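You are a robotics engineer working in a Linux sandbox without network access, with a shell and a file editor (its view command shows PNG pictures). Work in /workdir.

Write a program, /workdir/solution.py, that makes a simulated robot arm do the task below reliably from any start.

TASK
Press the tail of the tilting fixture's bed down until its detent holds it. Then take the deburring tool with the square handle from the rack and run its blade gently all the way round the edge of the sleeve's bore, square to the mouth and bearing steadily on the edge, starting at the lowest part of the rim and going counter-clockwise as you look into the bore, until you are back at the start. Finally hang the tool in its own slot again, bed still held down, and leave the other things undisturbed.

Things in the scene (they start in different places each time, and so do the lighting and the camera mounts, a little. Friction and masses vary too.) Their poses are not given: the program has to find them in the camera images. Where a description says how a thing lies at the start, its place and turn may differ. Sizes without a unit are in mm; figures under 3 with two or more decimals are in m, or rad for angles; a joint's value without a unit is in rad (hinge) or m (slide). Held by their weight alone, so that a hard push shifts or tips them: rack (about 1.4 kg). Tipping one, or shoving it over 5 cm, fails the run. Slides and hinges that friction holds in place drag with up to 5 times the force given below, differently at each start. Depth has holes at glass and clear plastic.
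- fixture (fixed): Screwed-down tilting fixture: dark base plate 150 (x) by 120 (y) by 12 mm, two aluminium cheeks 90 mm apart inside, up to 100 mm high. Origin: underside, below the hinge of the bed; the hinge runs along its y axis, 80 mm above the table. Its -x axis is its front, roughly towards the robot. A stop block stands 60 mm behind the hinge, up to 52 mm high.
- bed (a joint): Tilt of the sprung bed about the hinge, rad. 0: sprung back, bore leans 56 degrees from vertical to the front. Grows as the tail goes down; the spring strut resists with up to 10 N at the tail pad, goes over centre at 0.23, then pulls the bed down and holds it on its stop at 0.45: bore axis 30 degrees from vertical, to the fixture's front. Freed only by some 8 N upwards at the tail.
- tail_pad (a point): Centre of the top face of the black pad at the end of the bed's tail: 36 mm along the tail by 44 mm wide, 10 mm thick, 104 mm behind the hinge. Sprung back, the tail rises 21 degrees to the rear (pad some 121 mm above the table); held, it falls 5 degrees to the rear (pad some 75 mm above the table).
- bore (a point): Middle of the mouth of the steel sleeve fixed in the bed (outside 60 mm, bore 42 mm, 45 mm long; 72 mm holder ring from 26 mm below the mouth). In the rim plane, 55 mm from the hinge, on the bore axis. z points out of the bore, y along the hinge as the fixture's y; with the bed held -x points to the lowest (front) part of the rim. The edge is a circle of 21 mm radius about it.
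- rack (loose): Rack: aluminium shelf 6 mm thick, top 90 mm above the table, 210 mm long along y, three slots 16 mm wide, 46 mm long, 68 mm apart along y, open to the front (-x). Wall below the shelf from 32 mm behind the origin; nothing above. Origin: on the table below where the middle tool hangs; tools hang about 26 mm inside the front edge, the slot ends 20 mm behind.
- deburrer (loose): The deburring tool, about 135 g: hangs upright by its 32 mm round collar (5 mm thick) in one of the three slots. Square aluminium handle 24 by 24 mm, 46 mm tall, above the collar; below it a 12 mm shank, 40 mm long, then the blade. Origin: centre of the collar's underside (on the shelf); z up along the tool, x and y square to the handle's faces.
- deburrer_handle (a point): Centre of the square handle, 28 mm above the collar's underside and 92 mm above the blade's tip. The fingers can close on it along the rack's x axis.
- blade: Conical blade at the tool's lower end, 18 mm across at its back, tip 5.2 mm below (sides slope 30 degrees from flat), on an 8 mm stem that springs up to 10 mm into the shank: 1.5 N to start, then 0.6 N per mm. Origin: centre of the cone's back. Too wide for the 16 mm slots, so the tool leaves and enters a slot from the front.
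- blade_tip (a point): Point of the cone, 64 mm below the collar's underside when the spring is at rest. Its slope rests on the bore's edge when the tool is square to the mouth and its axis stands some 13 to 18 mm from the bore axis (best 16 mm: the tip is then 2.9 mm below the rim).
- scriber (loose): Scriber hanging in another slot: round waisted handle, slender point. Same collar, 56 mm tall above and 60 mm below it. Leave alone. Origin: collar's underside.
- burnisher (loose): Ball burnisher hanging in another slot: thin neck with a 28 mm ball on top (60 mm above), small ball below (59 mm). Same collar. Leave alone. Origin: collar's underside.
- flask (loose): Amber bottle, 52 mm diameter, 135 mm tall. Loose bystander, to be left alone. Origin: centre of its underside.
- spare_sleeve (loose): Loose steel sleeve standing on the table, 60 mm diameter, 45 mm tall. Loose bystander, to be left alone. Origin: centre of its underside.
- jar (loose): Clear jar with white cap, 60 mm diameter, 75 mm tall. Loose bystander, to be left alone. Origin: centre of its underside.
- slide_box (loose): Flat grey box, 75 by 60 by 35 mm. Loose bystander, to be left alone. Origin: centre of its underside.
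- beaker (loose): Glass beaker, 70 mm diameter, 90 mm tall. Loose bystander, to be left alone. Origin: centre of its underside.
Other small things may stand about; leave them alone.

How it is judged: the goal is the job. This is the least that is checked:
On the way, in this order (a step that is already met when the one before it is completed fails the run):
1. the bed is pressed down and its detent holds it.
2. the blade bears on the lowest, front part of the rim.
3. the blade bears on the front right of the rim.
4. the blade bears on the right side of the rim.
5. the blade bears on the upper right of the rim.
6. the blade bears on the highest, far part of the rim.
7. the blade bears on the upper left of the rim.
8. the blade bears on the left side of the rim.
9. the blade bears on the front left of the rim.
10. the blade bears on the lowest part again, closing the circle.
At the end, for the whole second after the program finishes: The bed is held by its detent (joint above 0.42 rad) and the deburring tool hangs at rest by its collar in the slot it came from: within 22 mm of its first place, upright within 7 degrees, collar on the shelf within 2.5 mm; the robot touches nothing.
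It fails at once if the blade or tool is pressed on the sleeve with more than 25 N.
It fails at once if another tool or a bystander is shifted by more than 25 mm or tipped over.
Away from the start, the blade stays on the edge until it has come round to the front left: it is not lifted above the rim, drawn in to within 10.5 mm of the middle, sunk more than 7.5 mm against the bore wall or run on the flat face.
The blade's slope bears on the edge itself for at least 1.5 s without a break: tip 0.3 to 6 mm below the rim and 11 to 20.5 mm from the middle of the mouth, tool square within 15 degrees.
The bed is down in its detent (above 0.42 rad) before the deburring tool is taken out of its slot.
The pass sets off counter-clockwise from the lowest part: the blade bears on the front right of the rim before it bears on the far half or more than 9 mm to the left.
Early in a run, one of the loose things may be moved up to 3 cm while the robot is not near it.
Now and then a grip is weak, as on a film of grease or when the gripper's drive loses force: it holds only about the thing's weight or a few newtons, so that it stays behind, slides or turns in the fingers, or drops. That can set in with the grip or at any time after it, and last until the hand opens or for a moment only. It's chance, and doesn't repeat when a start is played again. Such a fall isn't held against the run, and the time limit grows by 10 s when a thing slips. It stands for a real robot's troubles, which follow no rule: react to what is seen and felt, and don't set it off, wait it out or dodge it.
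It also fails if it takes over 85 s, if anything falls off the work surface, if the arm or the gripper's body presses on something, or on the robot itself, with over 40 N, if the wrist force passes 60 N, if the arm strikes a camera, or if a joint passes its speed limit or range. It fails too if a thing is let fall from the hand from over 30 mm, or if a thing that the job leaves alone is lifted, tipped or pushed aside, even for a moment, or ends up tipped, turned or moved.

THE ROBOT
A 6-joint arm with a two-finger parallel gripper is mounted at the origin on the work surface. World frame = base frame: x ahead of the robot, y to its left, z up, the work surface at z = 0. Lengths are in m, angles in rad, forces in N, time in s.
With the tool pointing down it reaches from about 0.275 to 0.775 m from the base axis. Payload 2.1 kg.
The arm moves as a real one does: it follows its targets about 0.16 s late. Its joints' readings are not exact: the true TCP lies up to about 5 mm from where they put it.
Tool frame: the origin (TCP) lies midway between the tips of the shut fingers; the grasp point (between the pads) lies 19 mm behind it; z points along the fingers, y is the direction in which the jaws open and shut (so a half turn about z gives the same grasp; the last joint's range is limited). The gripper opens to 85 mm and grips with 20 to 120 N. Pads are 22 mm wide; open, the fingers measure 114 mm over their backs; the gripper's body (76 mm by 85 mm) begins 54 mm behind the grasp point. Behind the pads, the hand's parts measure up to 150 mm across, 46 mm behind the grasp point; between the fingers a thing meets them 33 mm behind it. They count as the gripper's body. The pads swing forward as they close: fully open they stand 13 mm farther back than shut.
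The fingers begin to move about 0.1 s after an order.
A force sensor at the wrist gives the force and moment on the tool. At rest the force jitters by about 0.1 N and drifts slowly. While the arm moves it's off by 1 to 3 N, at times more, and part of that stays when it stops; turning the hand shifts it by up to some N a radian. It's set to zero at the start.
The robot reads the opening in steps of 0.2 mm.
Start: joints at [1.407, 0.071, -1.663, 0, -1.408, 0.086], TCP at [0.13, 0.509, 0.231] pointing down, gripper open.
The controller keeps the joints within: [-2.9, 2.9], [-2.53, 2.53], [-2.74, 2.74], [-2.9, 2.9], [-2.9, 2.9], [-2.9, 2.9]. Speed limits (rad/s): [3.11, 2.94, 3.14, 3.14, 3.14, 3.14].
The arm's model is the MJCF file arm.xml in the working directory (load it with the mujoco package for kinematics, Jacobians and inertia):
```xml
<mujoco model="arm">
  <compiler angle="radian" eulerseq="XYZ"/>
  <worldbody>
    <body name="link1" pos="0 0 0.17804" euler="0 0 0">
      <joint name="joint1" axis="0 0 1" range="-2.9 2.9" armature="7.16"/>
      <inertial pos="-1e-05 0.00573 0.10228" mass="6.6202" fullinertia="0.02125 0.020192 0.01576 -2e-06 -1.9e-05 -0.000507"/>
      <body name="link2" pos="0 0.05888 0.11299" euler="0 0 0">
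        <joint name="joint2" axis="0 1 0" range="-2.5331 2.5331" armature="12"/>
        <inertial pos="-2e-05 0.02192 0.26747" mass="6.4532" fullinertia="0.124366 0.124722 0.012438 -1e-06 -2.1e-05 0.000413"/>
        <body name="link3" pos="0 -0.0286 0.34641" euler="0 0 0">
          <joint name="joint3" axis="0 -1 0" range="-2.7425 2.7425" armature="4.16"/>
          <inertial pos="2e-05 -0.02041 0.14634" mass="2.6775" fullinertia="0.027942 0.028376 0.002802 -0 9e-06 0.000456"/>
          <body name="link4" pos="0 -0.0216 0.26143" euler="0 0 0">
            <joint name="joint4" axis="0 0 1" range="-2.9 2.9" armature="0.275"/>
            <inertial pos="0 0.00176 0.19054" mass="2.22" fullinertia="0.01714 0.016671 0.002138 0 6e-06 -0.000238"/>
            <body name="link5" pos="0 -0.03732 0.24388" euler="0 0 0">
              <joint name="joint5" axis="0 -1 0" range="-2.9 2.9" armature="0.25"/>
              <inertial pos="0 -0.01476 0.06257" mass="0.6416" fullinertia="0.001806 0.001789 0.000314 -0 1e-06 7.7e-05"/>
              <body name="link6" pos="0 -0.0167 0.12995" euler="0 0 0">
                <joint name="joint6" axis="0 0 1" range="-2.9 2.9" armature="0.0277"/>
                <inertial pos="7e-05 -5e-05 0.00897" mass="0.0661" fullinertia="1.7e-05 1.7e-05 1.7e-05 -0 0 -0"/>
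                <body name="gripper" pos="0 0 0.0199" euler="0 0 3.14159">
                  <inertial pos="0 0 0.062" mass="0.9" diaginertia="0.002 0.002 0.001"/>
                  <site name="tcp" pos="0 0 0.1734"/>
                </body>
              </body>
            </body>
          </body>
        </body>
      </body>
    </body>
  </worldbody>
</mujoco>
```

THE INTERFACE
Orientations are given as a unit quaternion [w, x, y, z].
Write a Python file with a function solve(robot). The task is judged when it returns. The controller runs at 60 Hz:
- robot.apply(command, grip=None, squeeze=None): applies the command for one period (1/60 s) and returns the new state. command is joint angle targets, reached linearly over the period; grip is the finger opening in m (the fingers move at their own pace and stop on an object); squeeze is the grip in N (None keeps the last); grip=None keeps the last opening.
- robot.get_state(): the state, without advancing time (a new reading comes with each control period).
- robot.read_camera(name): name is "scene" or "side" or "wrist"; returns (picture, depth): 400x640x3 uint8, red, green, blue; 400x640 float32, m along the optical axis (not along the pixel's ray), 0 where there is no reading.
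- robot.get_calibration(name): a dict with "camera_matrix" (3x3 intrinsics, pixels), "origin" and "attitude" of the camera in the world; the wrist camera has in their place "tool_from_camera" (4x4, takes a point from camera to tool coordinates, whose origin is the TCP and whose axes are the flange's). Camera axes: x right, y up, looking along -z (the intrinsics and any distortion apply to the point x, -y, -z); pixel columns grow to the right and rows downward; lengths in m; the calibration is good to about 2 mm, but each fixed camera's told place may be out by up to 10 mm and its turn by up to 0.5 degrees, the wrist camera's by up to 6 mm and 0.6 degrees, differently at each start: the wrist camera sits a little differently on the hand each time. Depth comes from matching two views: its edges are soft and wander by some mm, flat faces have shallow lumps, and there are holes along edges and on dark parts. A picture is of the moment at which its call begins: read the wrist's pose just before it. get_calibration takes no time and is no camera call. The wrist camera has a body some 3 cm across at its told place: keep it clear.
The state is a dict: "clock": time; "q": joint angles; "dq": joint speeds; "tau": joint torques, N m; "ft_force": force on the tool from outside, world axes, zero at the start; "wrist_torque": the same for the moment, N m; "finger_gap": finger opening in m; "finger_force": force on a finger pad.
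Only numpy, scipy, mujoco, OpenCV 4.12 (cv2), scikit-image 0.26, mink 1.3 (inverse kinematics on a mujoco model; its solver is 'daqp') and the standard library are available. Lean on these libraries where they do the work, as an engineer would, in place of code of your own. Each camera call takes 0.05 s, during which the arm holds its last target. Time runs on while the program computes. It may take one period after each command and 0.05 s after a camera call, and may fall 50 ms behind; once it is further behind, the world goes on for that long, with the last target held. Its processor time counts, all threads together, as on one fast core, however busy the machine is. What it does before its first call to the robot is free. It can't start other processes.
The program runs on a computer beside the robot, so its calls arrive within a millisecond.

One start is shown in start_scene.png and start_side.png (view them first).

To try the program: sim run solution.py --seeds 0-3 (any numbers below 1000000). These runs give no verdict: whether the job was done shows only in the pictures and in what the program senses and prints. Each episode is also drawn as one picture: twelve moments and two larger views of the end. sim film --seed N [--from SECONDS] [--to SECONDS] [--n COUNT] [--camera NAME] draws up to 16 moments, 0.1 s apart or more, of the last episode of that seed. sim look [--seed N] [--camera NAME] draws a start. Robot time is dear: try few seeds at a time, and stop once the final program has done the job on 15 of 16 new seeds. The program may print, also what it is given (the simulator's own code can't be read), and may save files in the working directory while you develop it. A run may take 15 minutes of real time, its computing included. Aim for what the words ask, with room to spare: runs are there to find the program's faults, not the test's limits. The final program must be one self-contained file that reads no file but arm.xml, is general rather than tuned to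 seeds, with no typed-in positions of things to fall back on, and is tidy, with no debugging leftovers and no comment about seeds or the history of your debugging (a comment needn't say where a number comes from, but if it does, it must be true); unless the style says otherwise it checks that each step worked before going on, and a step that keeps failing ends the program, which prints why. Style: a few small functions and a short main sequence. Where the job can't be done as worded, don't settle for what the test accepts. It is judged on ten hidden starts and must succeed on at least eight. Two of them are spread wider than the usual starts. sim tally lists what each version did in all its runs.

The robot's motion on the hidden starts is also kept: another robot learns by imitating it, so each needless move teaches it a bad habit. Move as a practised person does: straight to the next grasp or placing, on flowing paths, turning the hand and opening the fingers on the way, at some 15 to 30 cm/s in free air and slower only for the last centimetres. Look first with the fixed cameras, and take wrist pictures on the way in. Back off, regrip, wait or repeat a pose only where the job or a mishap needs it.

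```bash
cd /workdir; ls -la; sim --help; nproc; python -V
```

View /workdir/start_scene.png

View /workdir/start_side.png

```text
total 692
drwxr-xr-x  3 agent agent   4096 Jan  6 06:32 .
drwxr-xr-x 23 root  root    4096 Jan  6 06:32 ..
-rw-r--r--  1 agent agent   2074 Jan  1  1970 arm.xml
drwxr-xr-x  2 agent agent   4096 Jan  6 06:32 pics
-rw-r--r--  1 agent agent 339877 Jan  1  1970 start_scene.png
-rw-r--r--  1 agent agent 350205 Jan  1  1970 start_side.png
usage: sim [-h] {run,look,film,tally} ...

positional arguments:
  {run,look,film,tally}

options:
  -h, --help            show this help message and exit
4
Python 3.13.15
```

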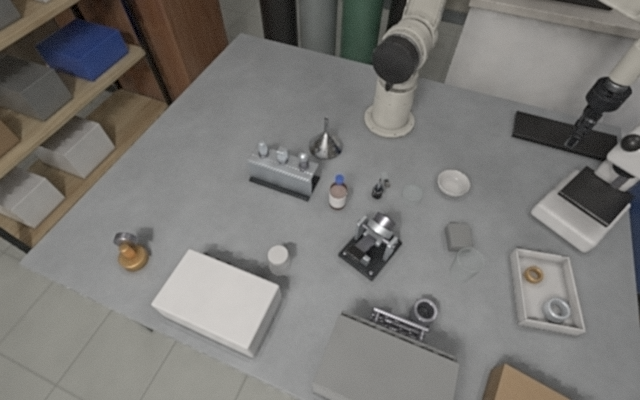

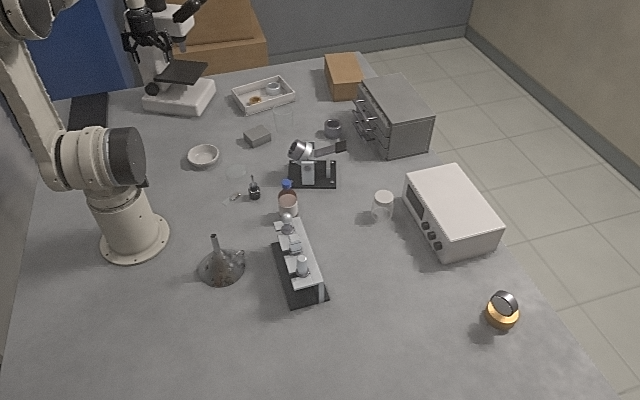

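```bash
cd /workdir; for c in run look film tally; do sim $c --help; done; ls pics; sim tally; python -c "import matplotlib; print('mpl')"; pip list 2>/dev/null
```

```bash
cd /workdir; for s in 1 2 3; do sim look --seed $s; done; sim look --seed 1 --camera wrist; ls pics
```

```text
usage: sim run [-h] [--seeds SEEDS] [--film] program

positional arguments:
  program

options:
  -h, --help     show this help message and exit
  --seeds SEEDS
  --film
usage: sim look [-h] [--seed SEED] [--camera CAMERA]

options:
  -h, --help       show this help message and exit
  --seed SEED
  --camera CAMERA
usage: sim film [-h] [--seed SEED] [--from START] [--to STOP] [--n N]
                [--camera CAMERA]

options:
  -h, --help       show this help message and exit
  --seed SEED
  --from START
  --to STOP
  --n N
  --camera CAMERA
usage: sim tally [-h] [program]

positional arguments:
  program

options:
  -h, --help  show this help message and exit
no runs yet
Traceback (most recent call last):
  File "<string>", line 1, in <module>
    import matplotlib; print('mpl')
    ^^^^^^^^^^^^^^^^^
ModuleNotFoundError: No module named 'matplotlib'
```

```text
picture: /workdir/pics/look_1.png
picture: /workdir/pics/look_2.png
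picture: /workdir/pics/look_3.png
picture: /workdir/pics/look_4.png
look_1.png
look_2.png
look_3.png
look_4.png
```

View /workdir/pics/look_1.png

View /workdir/pics/look_2.png

View /workdir/pics/look_3.png

View /workdir/pics/look_4.png

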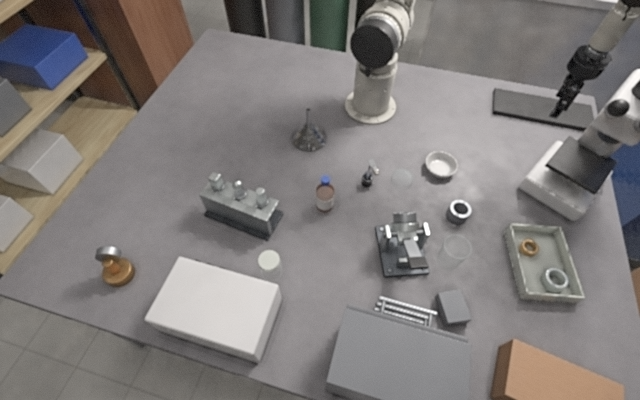

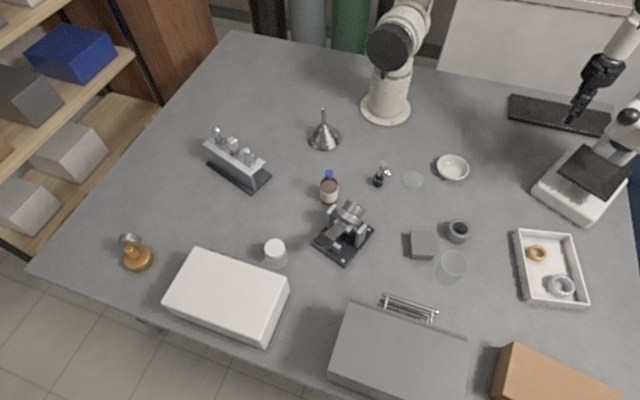

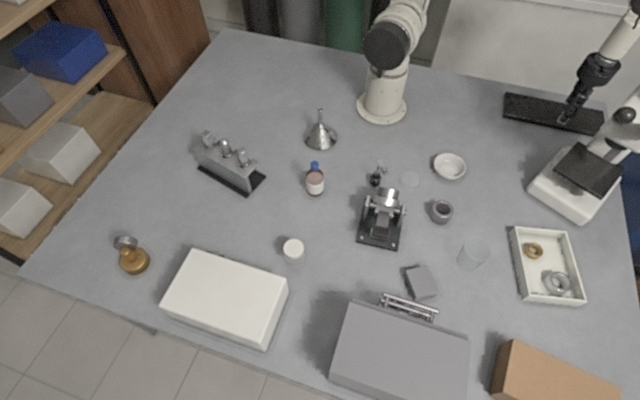

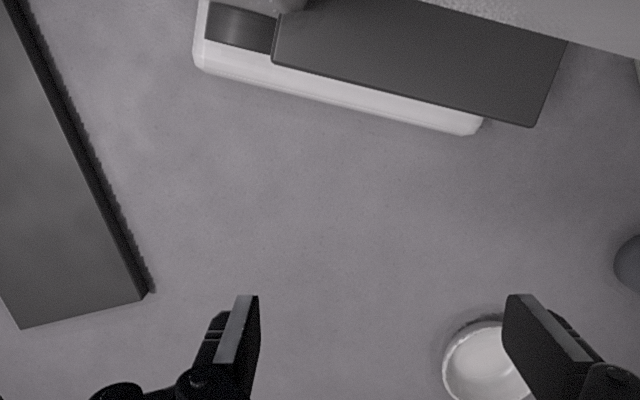

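```bash
cd /workdir; mkdir -p d; cat > cap.py <<'E'
import numpy as np, pickle, time, os
def solve(robot):
    o={'state':robot.get_state()}
    for n in ['scene','side','wrist']:
        o[n]=robot.read_camera(n); o[n+'_cal']=robot.get_calibration(n)
    o['side2']=robot.read_camera('side')
    print(o['state'], [o[n+'_cal'] for n in ['scene','side','wrist']])
    k=len([f for f in os.listdir('d') if f.startswith('cap')])
    pickle.dump(o,open('d/cap%d_%d.pkl'%(k,os.getpid()),'wb'))
E
time sim run cap.py --seeds 0-0; sim run cap.py --seeds 1-7 | grep -v '^ ' | cut -c1-200; ls d
```

```text
seed 0: ran (1.5 s)
  peaks (forces smoothed over 0.04 s; joint_speed as a share of its limit): {'wrist_N': 0.01, 'joint_speed': 0.0}
  printed:
    {'clock': 0.0, 'q': array([ 1.40648911e+00,  7.09420109e-02, -1.66372589e+00,  7.36681752e-05,
           -1.40770709e+00,  8.64714723e-02]), 'dq': array([ 0.00120929, -0.0006433 , -0.00261008, -0.00126652, -0.00203126,
           -0.00010635]), 'tau': array([ 2.42230532e-03, -2.41605054e+01,  2.13537122e+01, -7.85787109e-01,
           -6.45315958e-03,  2.28790615e-03]), 'ft_force': array([0., 0., 0.]), 'wrist_torque': array([-3.40108678e-05, -4.78543776e-04,  2.89476107e-04]), 'finger_force': 0.0, 'finger_gap': 0.08543200000000001} [{'camera_matrix': array([[357.62515203,   0.        , 318.79462092],
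           [  0.        , 357.62515203, 194.98501078],
           [  0.        ,   0.        ,   1.        ]]), 'origin': array([1.01470663, 0.11653935, 0.94011691]), 'attitude': array([0.55297841, 0.17016313, 0.23188603, 0.78197715])}, {'camera_matrix': array([[453.35341447,   0.        , 313.82110027],
           [  0.        , 453.35341447, 195.43141598],
           [  0.        ,   0.        ,   1.        ]]), 'origin': array([ 0.27840829, -0.88937471,  0.94767619]), 'attitude': array([ 0.91710142,  0.37662916, -0.05073909, -0.12042017])}, {'camera_matrix': array([[422.86232789,   0.        , 321.7379563 ],
           [  0.        , 422.86232789, 204.90204727],
           [  0.        ,   0.        ,   1.        ]]), 'tool_from_camera': array([[-2.13797203e-04,  9.47358412e-01,  3.20174943e-01,
             8.19445534e-02],
           [ 9.99999734e-01, -2.05678419e-05,  7.28608748e-04,
            -2.51445306e-02],
           [ 6.96838934e-04,  3.20175014e-01, -9.47358156e-01,
            -1.43487852e-01],
           [ 0.00000000e+00,  0.00000000e+00,  0.00000000e+00,
             1.00000000e+00]])}]
1 run
seed 1: ran (1.5 s)
seed 2: ran (1.5 s)
seed 3: ran (1.5 s)
seed 4: ran (1.5 s)
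seed 5: ran (1.5 s)
seed 6: ran (1.5 s)
seed 7: ran (1.5 s)
7 run
cap0_1178.pkl
cap1_1375.pkl
cap2_1377.pkl
cap3_1376.pkl
cap4_1380.pkl
cap5_2130.pkl
cap6_2127.pkl
cap7_2133.pkl

real	0m8.921s
user	0m0.051s
sys	0m0.012s
```

```bash
cd /workdir; cat > viz.py <<'E'
import numpy as np, pickle, glob, cv2
from scipy.spatial.transform import Rotation as Rot
def cloud(o,n):
    im,d=o[n]; c=o[n+'_cal']; K=c['camera_matrix']
    v,u=np.mgrid[:400,:640]
    P=np.stack([(u-K[0,2])/K[0,0]*d,-(v-K[1,2])/K[1,1]*d,-d],-1)
    R=Rot.from_quat(c['attitude'],scalar_first=True).as_matrix()
    return (P@R.T+c['origin'])[d>0], im[d>0]
def top(P,x0,x1,y0,y1,res,zmax=.16,r=1):
    H=int((x1-x0)/res);W=int((y1-y0)/res)
    im=np.zeros((H,W,3),np.uint8)
    P=P[np.argsort(P[:,2])]
    P=P[(P[:,0]>x0)&(P[:,0]<x1)&(P[:,1]>y0)&(P[:,1]<y1)]
    col=cv2.applyColorMap(np.clip(P[:,2]/zmax*255,0,255).astype(np.uint8)[:,None],cv2.COLORMAP_TURBO)[:,0]
    i=((x1-P[:,0])/res).astype(int);j=((y1-P[:,1])/res).astype(int)
    for a,b,c in zip(i,j,col): im[max(a-r,0):a+r+1,max(b-r,0):b+r+1]=c
    return im
if __name__=='__main__':
    fs=sorted(glob.glob('d/cap*'))
    o=pickle.load(open(fs[0],'rb'))
    ims=[]
    for n in ['scene','side']:
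        P,_=cloud(o,n); ims.append(top(P,.2,.8,-.55,.45,.001))
        m=(abs(P[:,2])<.02)&(P[:,0]>.1)&(P[:,0]<.8)&(abs(P[:,1])<.5)
        A=np.c_[P[m,:2],np.ones(m.sum())]; s=np.linalg.lstsq(A,P[m,2],rcond=None)[0]; print(s,np.std(A@s-P[m,2]))
    cv2.imwrite('pics/a.png',np.vstack(ims))
    ims=[]
    for f in fs:
        o=pickle.load(open(f,'rb'))
        P=np.vstack([cloud(o,n)[0] for n in ['scene','side']]);ims.append(top(P,.2,.8,-.55,.45,.0015,r=0))
    cv2.imwrite('pics/b.png',np.vstack([np.hstack(ims[i:i+2]) for i in range(0,8,2)]))
E
python viz.py
```

View /workdir/pics/a.png

View /workdir/pics/b.png

```text
[-0.00587953  0.00567897  0.01045069] 0.0027325623193622493
[-0.00526813  0.00595373 -0.00165873] 0.004685823126853909
```

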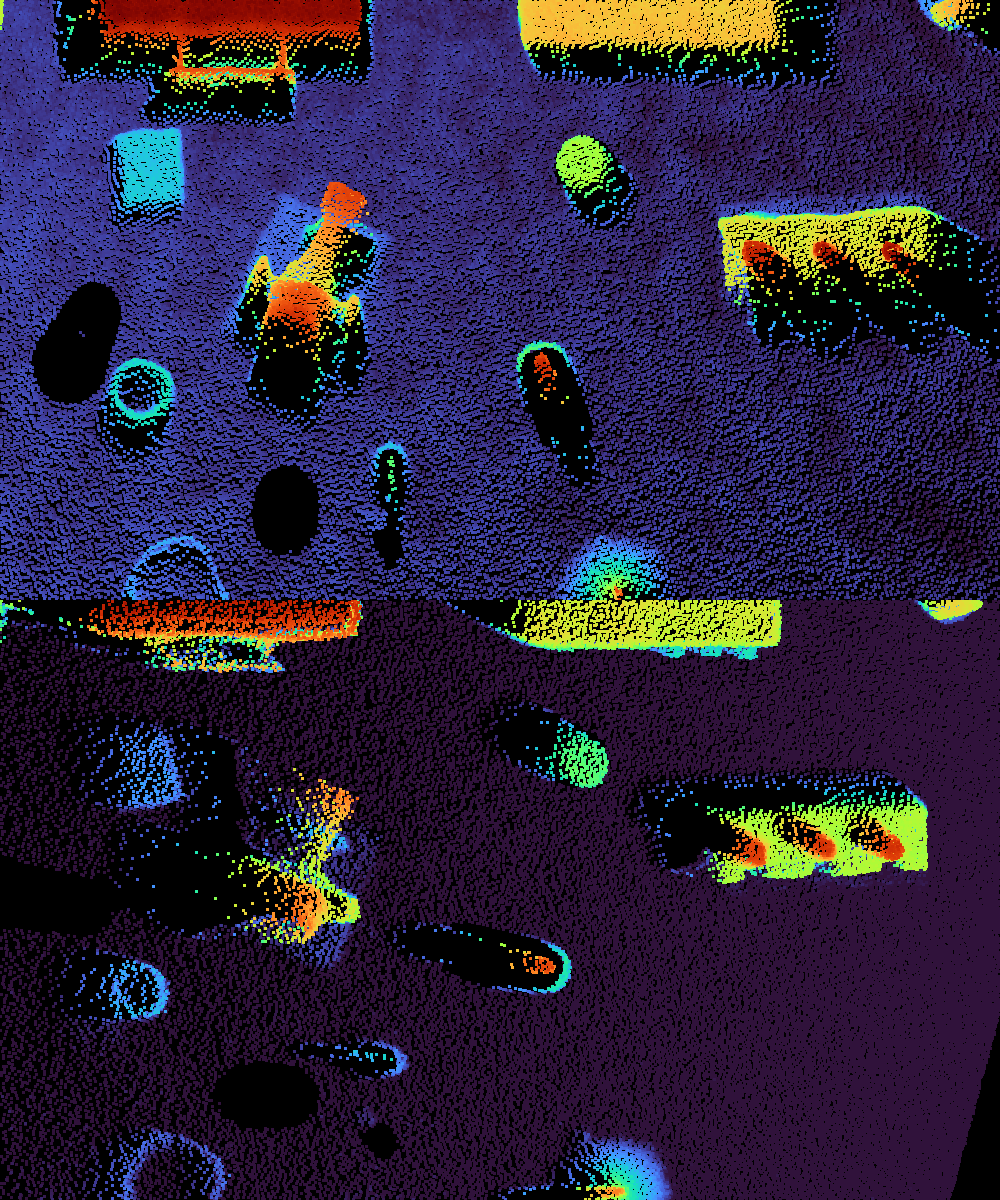

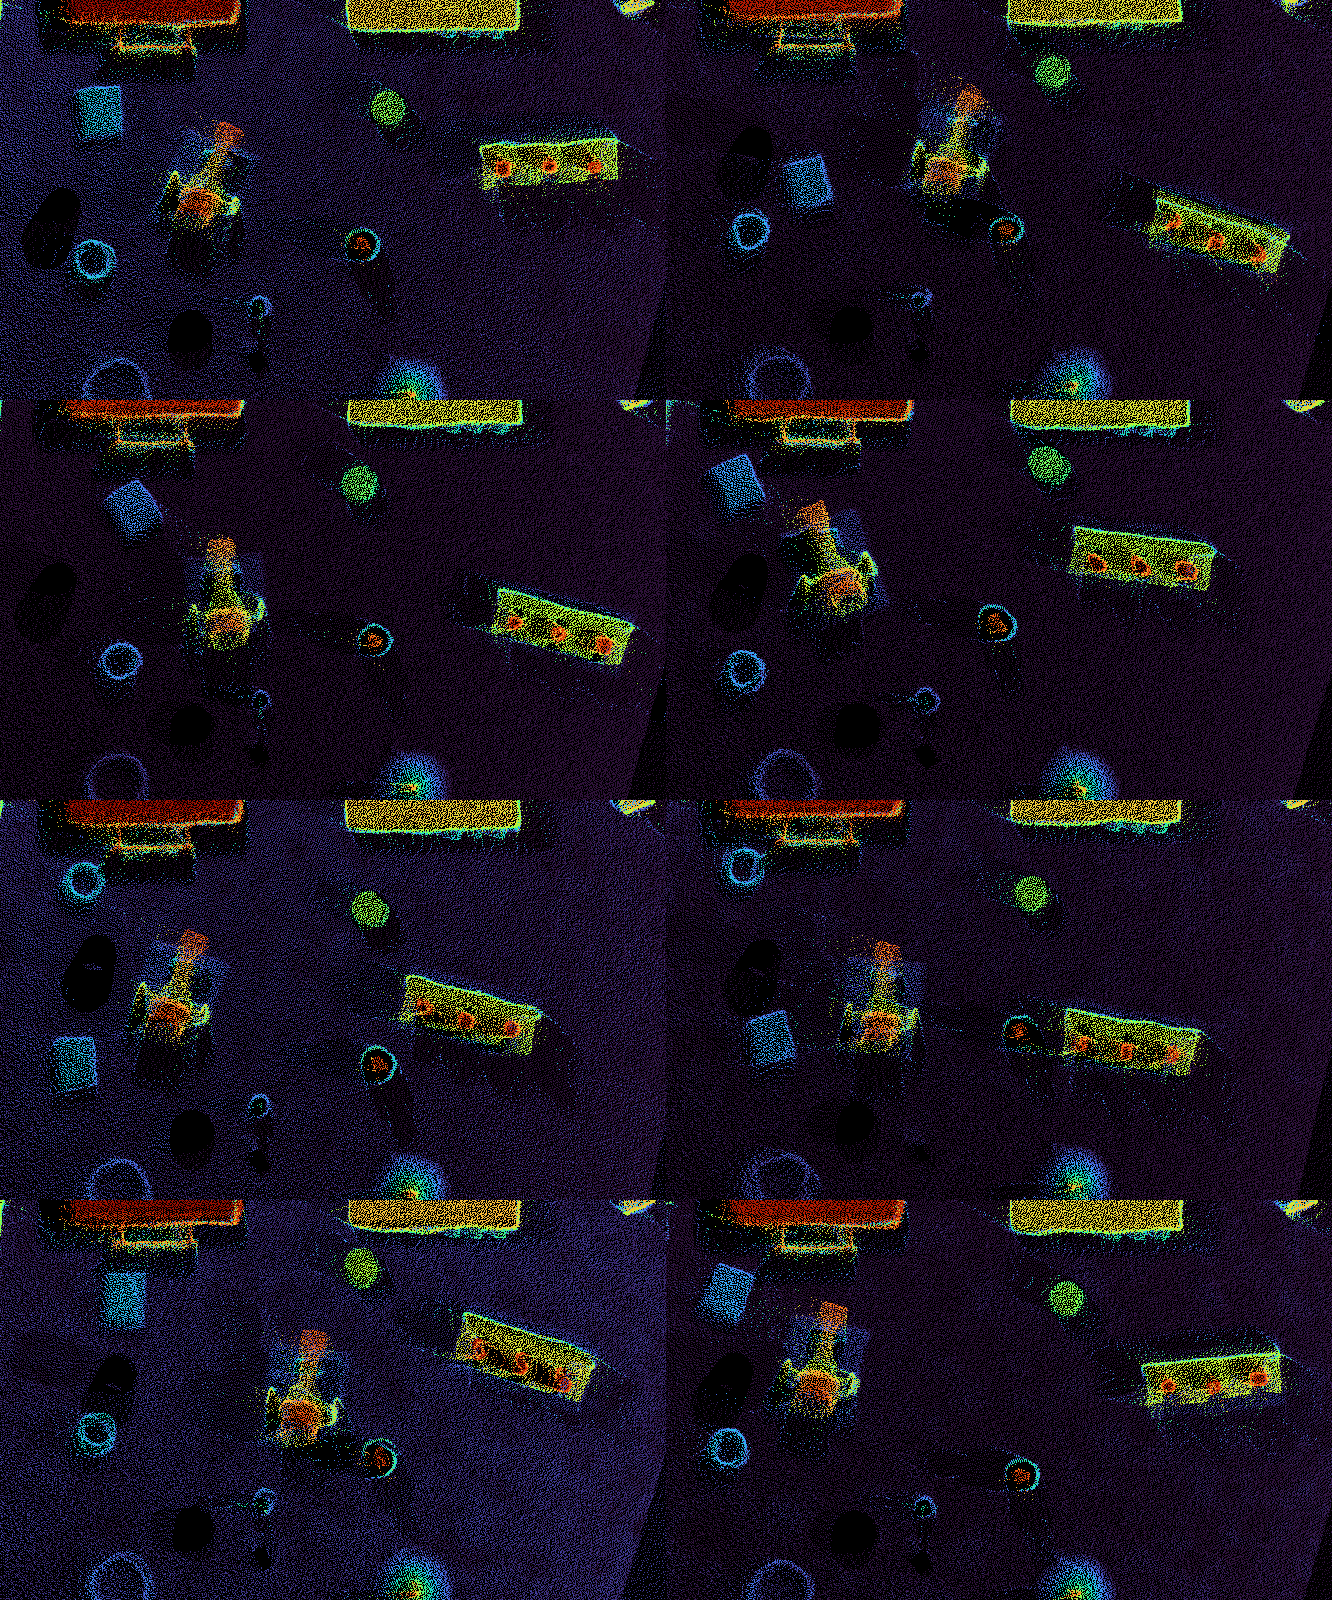

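```bash
cd /workdir; cat > base.py <<'E'
import cv2, mink, mujoco
import numpy as np
from scipy.optimize import least_squares
from scipy.spatial.transform import Rotation as Rot
cv2.setNumThreads(1)
DT=1/60
def pose(p=(0,0,0),yaw=0.,pitch=0.,roll=0.):
    T=np.eye(4); T[:3,:3]=Rot.from_euler('ZYX',[yaw,pitch,roll]).as_matrix(); T[:3,3]=p; return T
def apply(T,P): return np.asarray(P)@T[:3,:3].T+T[:3,3]
inv=np.linalg.inv
def unproject(depth,K):
    v,u=np.mgrid[:400,:640].astype(np.float32)
    return np.stack([(u-K[0,2])/K[0,0]*depth,(K[1,2]-v)/K[1,1]*depth,-depth],-1)
def fixed_cloud(depth,c):
    T=np.eye(4);T[:3,:3]=Rot.from_quat(c['attitude'],scalar_first=True).as_matrix();T[:3,3]=c['origin']
    P=apply(T,unproject(depth,c['camera_matrix'])[depth>0])
    P=P[(P[:,0]>.15)&(P[:,0]<.85)&(abs(P[:,1])<.65)]
    S=P[::20]; plane=np.array([0,0,np.median(S[abs(S[:,2])<.03,2])])
    A=np.c_[S[:,:2],np.ones(len(S))]
    for tol in (.012,.006,.004):
        m=abs(A@plane-S[:,2])<tol; plane=np.linalg.lstsq(A[m],S[m,2],rcond=None)[0]
    P[:,2]-=P[:,:2]@plane[:2]+plane[2]
    return P
def box(T,size): 
    Ti=inv(T);h=np.array(size)/2
    def f(P):
        d=abs(apply(Ti,P))-h
        return np.linalg.norm(np.maximum(d,0),axis=-1)+np.minimum(d.max(-1),0)
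    return f
def tube(T,ro,l,ri=None):
    Ti=inv(T)
    def f(P):
        Q=apply(Ti,P); r=np.hypot(Q[...,0],Q[...,1])
        a=r-ro if ri is None else np.maximum(r-ro,ri-r); b=abs(Q[...,2])-l/2
        return np.hypot(np.maximum(a,0),np.maximum(b,0))+np.minimum(np.maximum(a,b),0)
    return f
def bore(a): return pose((0,0,.08),pitch=a-np.radians(55.8))@pose((0,0,.055))
def pad(a): return pose((0,0,.08),pitch=a-np.radians(21))@pose((.104,0,.004))
def fixture(a):
    return [box(pose((0,0,.006)),(.15,.12,.012)),box(pose((0,.05,.05)),(.05,.01,.1)),box(pose((0,-.05,.05)),(.05,.01,.1)),
      tube(bore(a)@pose((0,0,-.0225)),.03,.045,.021),tube(bore(a)@pose((0,0,-.04)),.036,.028),
      box(pad(a)@pose((0,0,-.005)),(.036,.044,.01)),box(pad(a)@pose((-.045,0,-.01)),(.09,.03,.01))]
def rack():
    return [box(pose((.006,0,.087)),(.064,.21,.006))]+[tube(pose((0,y,.118)),.013,.056) for y in (-.068,0,.068)]
def sdf(parts,P): return np.min([f(P) for f in parts],0)
CELL=.005
def template(parts,half):
    g=np.arange(-half,half+1)*CELL; z=np.arange(0,.16,.003)
    P=np.stack(np.meshgrid(g,g,z,indexing='ij'),-1)
    return ((sdf(parts,P)<.001)*z).max(-1).astype(np.float32)
ORG=np.array([.15,-.65])
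def height_map(P):
    H=np.zeros((141,261),np.float32); ij=np.rint((P[:,:2]-ORG)/CELL).astype(int)
    np.maximum.at(H,(ij[:,0],ij[:,1]),P[:,2].astype(np.float32)); return H
def search(H,tp):
    half=len(tp)//2; best=[]
    mask=cv2.dilate((tp>.03).astype(np.float32),np.ones((9,9)))
    for yaw in range(-70,71,5):
        M=cv2.getRotationMatrix2D((half,half),yaw,1)
        t,m=[cv2.warpAffine(a,M,tp.shape,flags=cv2.INTER_NEAREST) for a in (tp,mask)]
        c=(cv2.filter2D(H*H,-1,m)-2*cv2.filter2D(H,-1,t*m)+(t*t*m).sum())/m.sum()
        i=np.unravel_index(c.argmin(),c.shape); best.append((c[i]**.5,yaw,ORG+np.array(i)*CELL))
    c,yaw,xy=min(best,key=lambda b:b[0])
    return pose((*xy,0),np.radians(yaw)),c
def fit(parts,T,P,gate=.012,n=800):
    Q=apply(inv(T),P); Q=Q[(abs(Q[:,:2]).max(1)<.14)&(Q[:,2]>.03)]; Q=Q[abs(sdf(parts,Q))<gate]; Q=Q[::max(1,len(Q)//n)]
    r=least_squares(lambda x:sdf(parts,apply(inv(pose(x[:3],x[3])),Q)),np.zeros(4),loss='cauchy',f_scale=.002,x_scale=[1,1,1,10],max_nfev=15)
    return T@pose(r.x[:3],r.x[3])
def xyz(T): return np.round([*T[:3,3]*1000,np.degrees(np.arctan2(T[1,0],T[0,0]))],1)
class Arm:
    def __init__(s,robot):
        s.robot=robot; s.m=mujoco.MjModel.from_xml_path('arm.xml'); s.c=mink.Configuration(s.m); s.me=mink.Configuration(s.m)
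        s.task=mink.FrameTask('tcp','site',1,.3)
        s.state=robot.get_state(); s.c.update(s.state['q']); s.T=s.tcp(); s.log=[]
    def tcp(s):
        s.me.update(s.state['q']); return s.me.get_transform_frame_to_world('tcp','site').as_matrix()
    def step(s,T,**k):
        s.task.set_target(mink.SE3.from_matrix(T))
        for _ in range(2): s.c.integrate_inplace(mink.solve_ik(s.c,[s.task],DT,'daqp',1e-6),DT)
        s.T=T; s.state=s.robot.apply(s.c.q,**k); s.log.append((T,s.tcp(),s.state))
    def move(s,T,v=.2,**k):
        A=s.T; rv=Rot.from_matrix(T[:3,:3]@A[:3,:3].T).as_rotvec()
        n=int(60*max(np.linalg.norm(T[:3,3]-A[:3,3])/v,np.linalg.norm(rv)/1.,.3))
        for i in range(1,n+1):
            u=i/n;u=u**3*(10-15*u+6*u*u); B=np.eye(4);B[:3,:3]=Rot.from_rotvec(rv*u).as_matrix()@A[:3,:3];B[:3,3]=A[:3,3]*(1-u)+T[:3,3]*u
            s.step(B,**k)
    def wait(s,t,**k):
        for _ in range(int(t*60)): s.step(s.T,**k)
    def look(s):
        s.state=s.robot.get_state(); T=s.tcp(); im,d=s.robot.read_camera('wrist'); return dict(T=T,im=im,d=d,cal=s.robot.get_calibration('wrist'),st=s.state)
E
cat > t.py <<'E'
from base import *
import pickle,glob,time
tf=template(fixture(0),28);tr=template(rack(),28)
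for f in sorted(glob.glob('d/cap*')):
    o=pickle.load(open(f,'rb'));t=time.process_time()
    P=np.vstack([fixed_cloud(o[n][1],o[n+'_cal']) for n in ('scene','side')]);H=height_map(P)
    t1=time.process_time()
    F,c=search(H,tf);R,c2=search(H,tr);t2=time.process_time()
    print(xyz(F),c,xyz(fit(fixture(0),F,P)),xyz(R),c2,xyz(fit(rack(),R,P)),np.round([t1-t,t2-t1,time.process_time()-t2],3))
class Rb:
    def get_state(s): return o['state']
a=Arm(Rb());print(a.T.round(3))
E
OMP_NUM_THREADS=1 OPENBLAS_NUM_THREADS=1 python t.py
```

```text
[505. 145.   0. -20.] 0.035038643 [503.5 147.    1.2 -22. ] [ 550. -375.    0.    0.] 0.036055557 [ 5.508e+02 -3.711e+02  5.000e-01  3.800e+00] [0.124 1.724 0.279]
[560.  25.   0. -20.] 0.036808506 [551.9  25.4   1.5 -16.3] [ 445. -375.    0.  -20.] 0.036033534 [ 445.2 -371.5    0.5  -20.8] [0.124 1.731 0.265]
[480. 110.   0.   5.] 0.03269935 [475.5 111.7   1.4   6.2] [ 455. -390.    0.  -15.] 0.03306219 [ 4.517e+02 -3.879e+02 -4.000e-01 -1.510e+01] [0.13  1.696 0.256]
[535. 190.   0.  25.] 0.03286046 [5.347e+02 1.927e+02 2.000e-01 2.170e+01] [ 555. -265.    0.   -5.] 0.034528717 [ 5.532e+02 -2.646e+02  2.000e-01 -7.200e+00] [0.106 1.704 0.212]
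[490. 195.   0. -20.] 0.03271825 [488.4 193.5   1.  -20.3] [ 475. -255.    0.  -15.] 0.033062108 [ 4.709e+02 -2.497e+02  4.000e-01 -1.460e+01] [0.143 1.681 0.254]
[475. 130.   0.  -5.] 0.03771166 [470.6 130.9   1.3  -4.6] [ 430. -245.    0.  -10.] 0.036666118 [ 4.286e+02 -2.470e+02 -3.000e-01 -1.030e+01] [0.108 1.517 0.133]
[490.  -5.   0. -10.] 0.032465678 [488.2  -5.    0.7  -6.4] [ 560. -335.    0.  -20.] 0.038170487 [ 5.559e+02 -3.331e+02 -1.000e-01 -1.990e+01] [0.092 1.302 0.207]
[535. 220.   0. -10.] 0.03260974 [531.7 221.7   1.1 -11.1] [ 530. -370.    0.    5.] 0.03631544 [ 5.251e+02 -3.697e+02  3.000e-01  7.200e+00] [0.116 1.393 0.169]
[[ 0.248  0.969 -0.     0.13 ]
 [ 0.969 -0.248 -0.001  0.508]
 [-0.001  0.    -1.     0.231]
 [ 0.     0.     0.     1.   ]]
```

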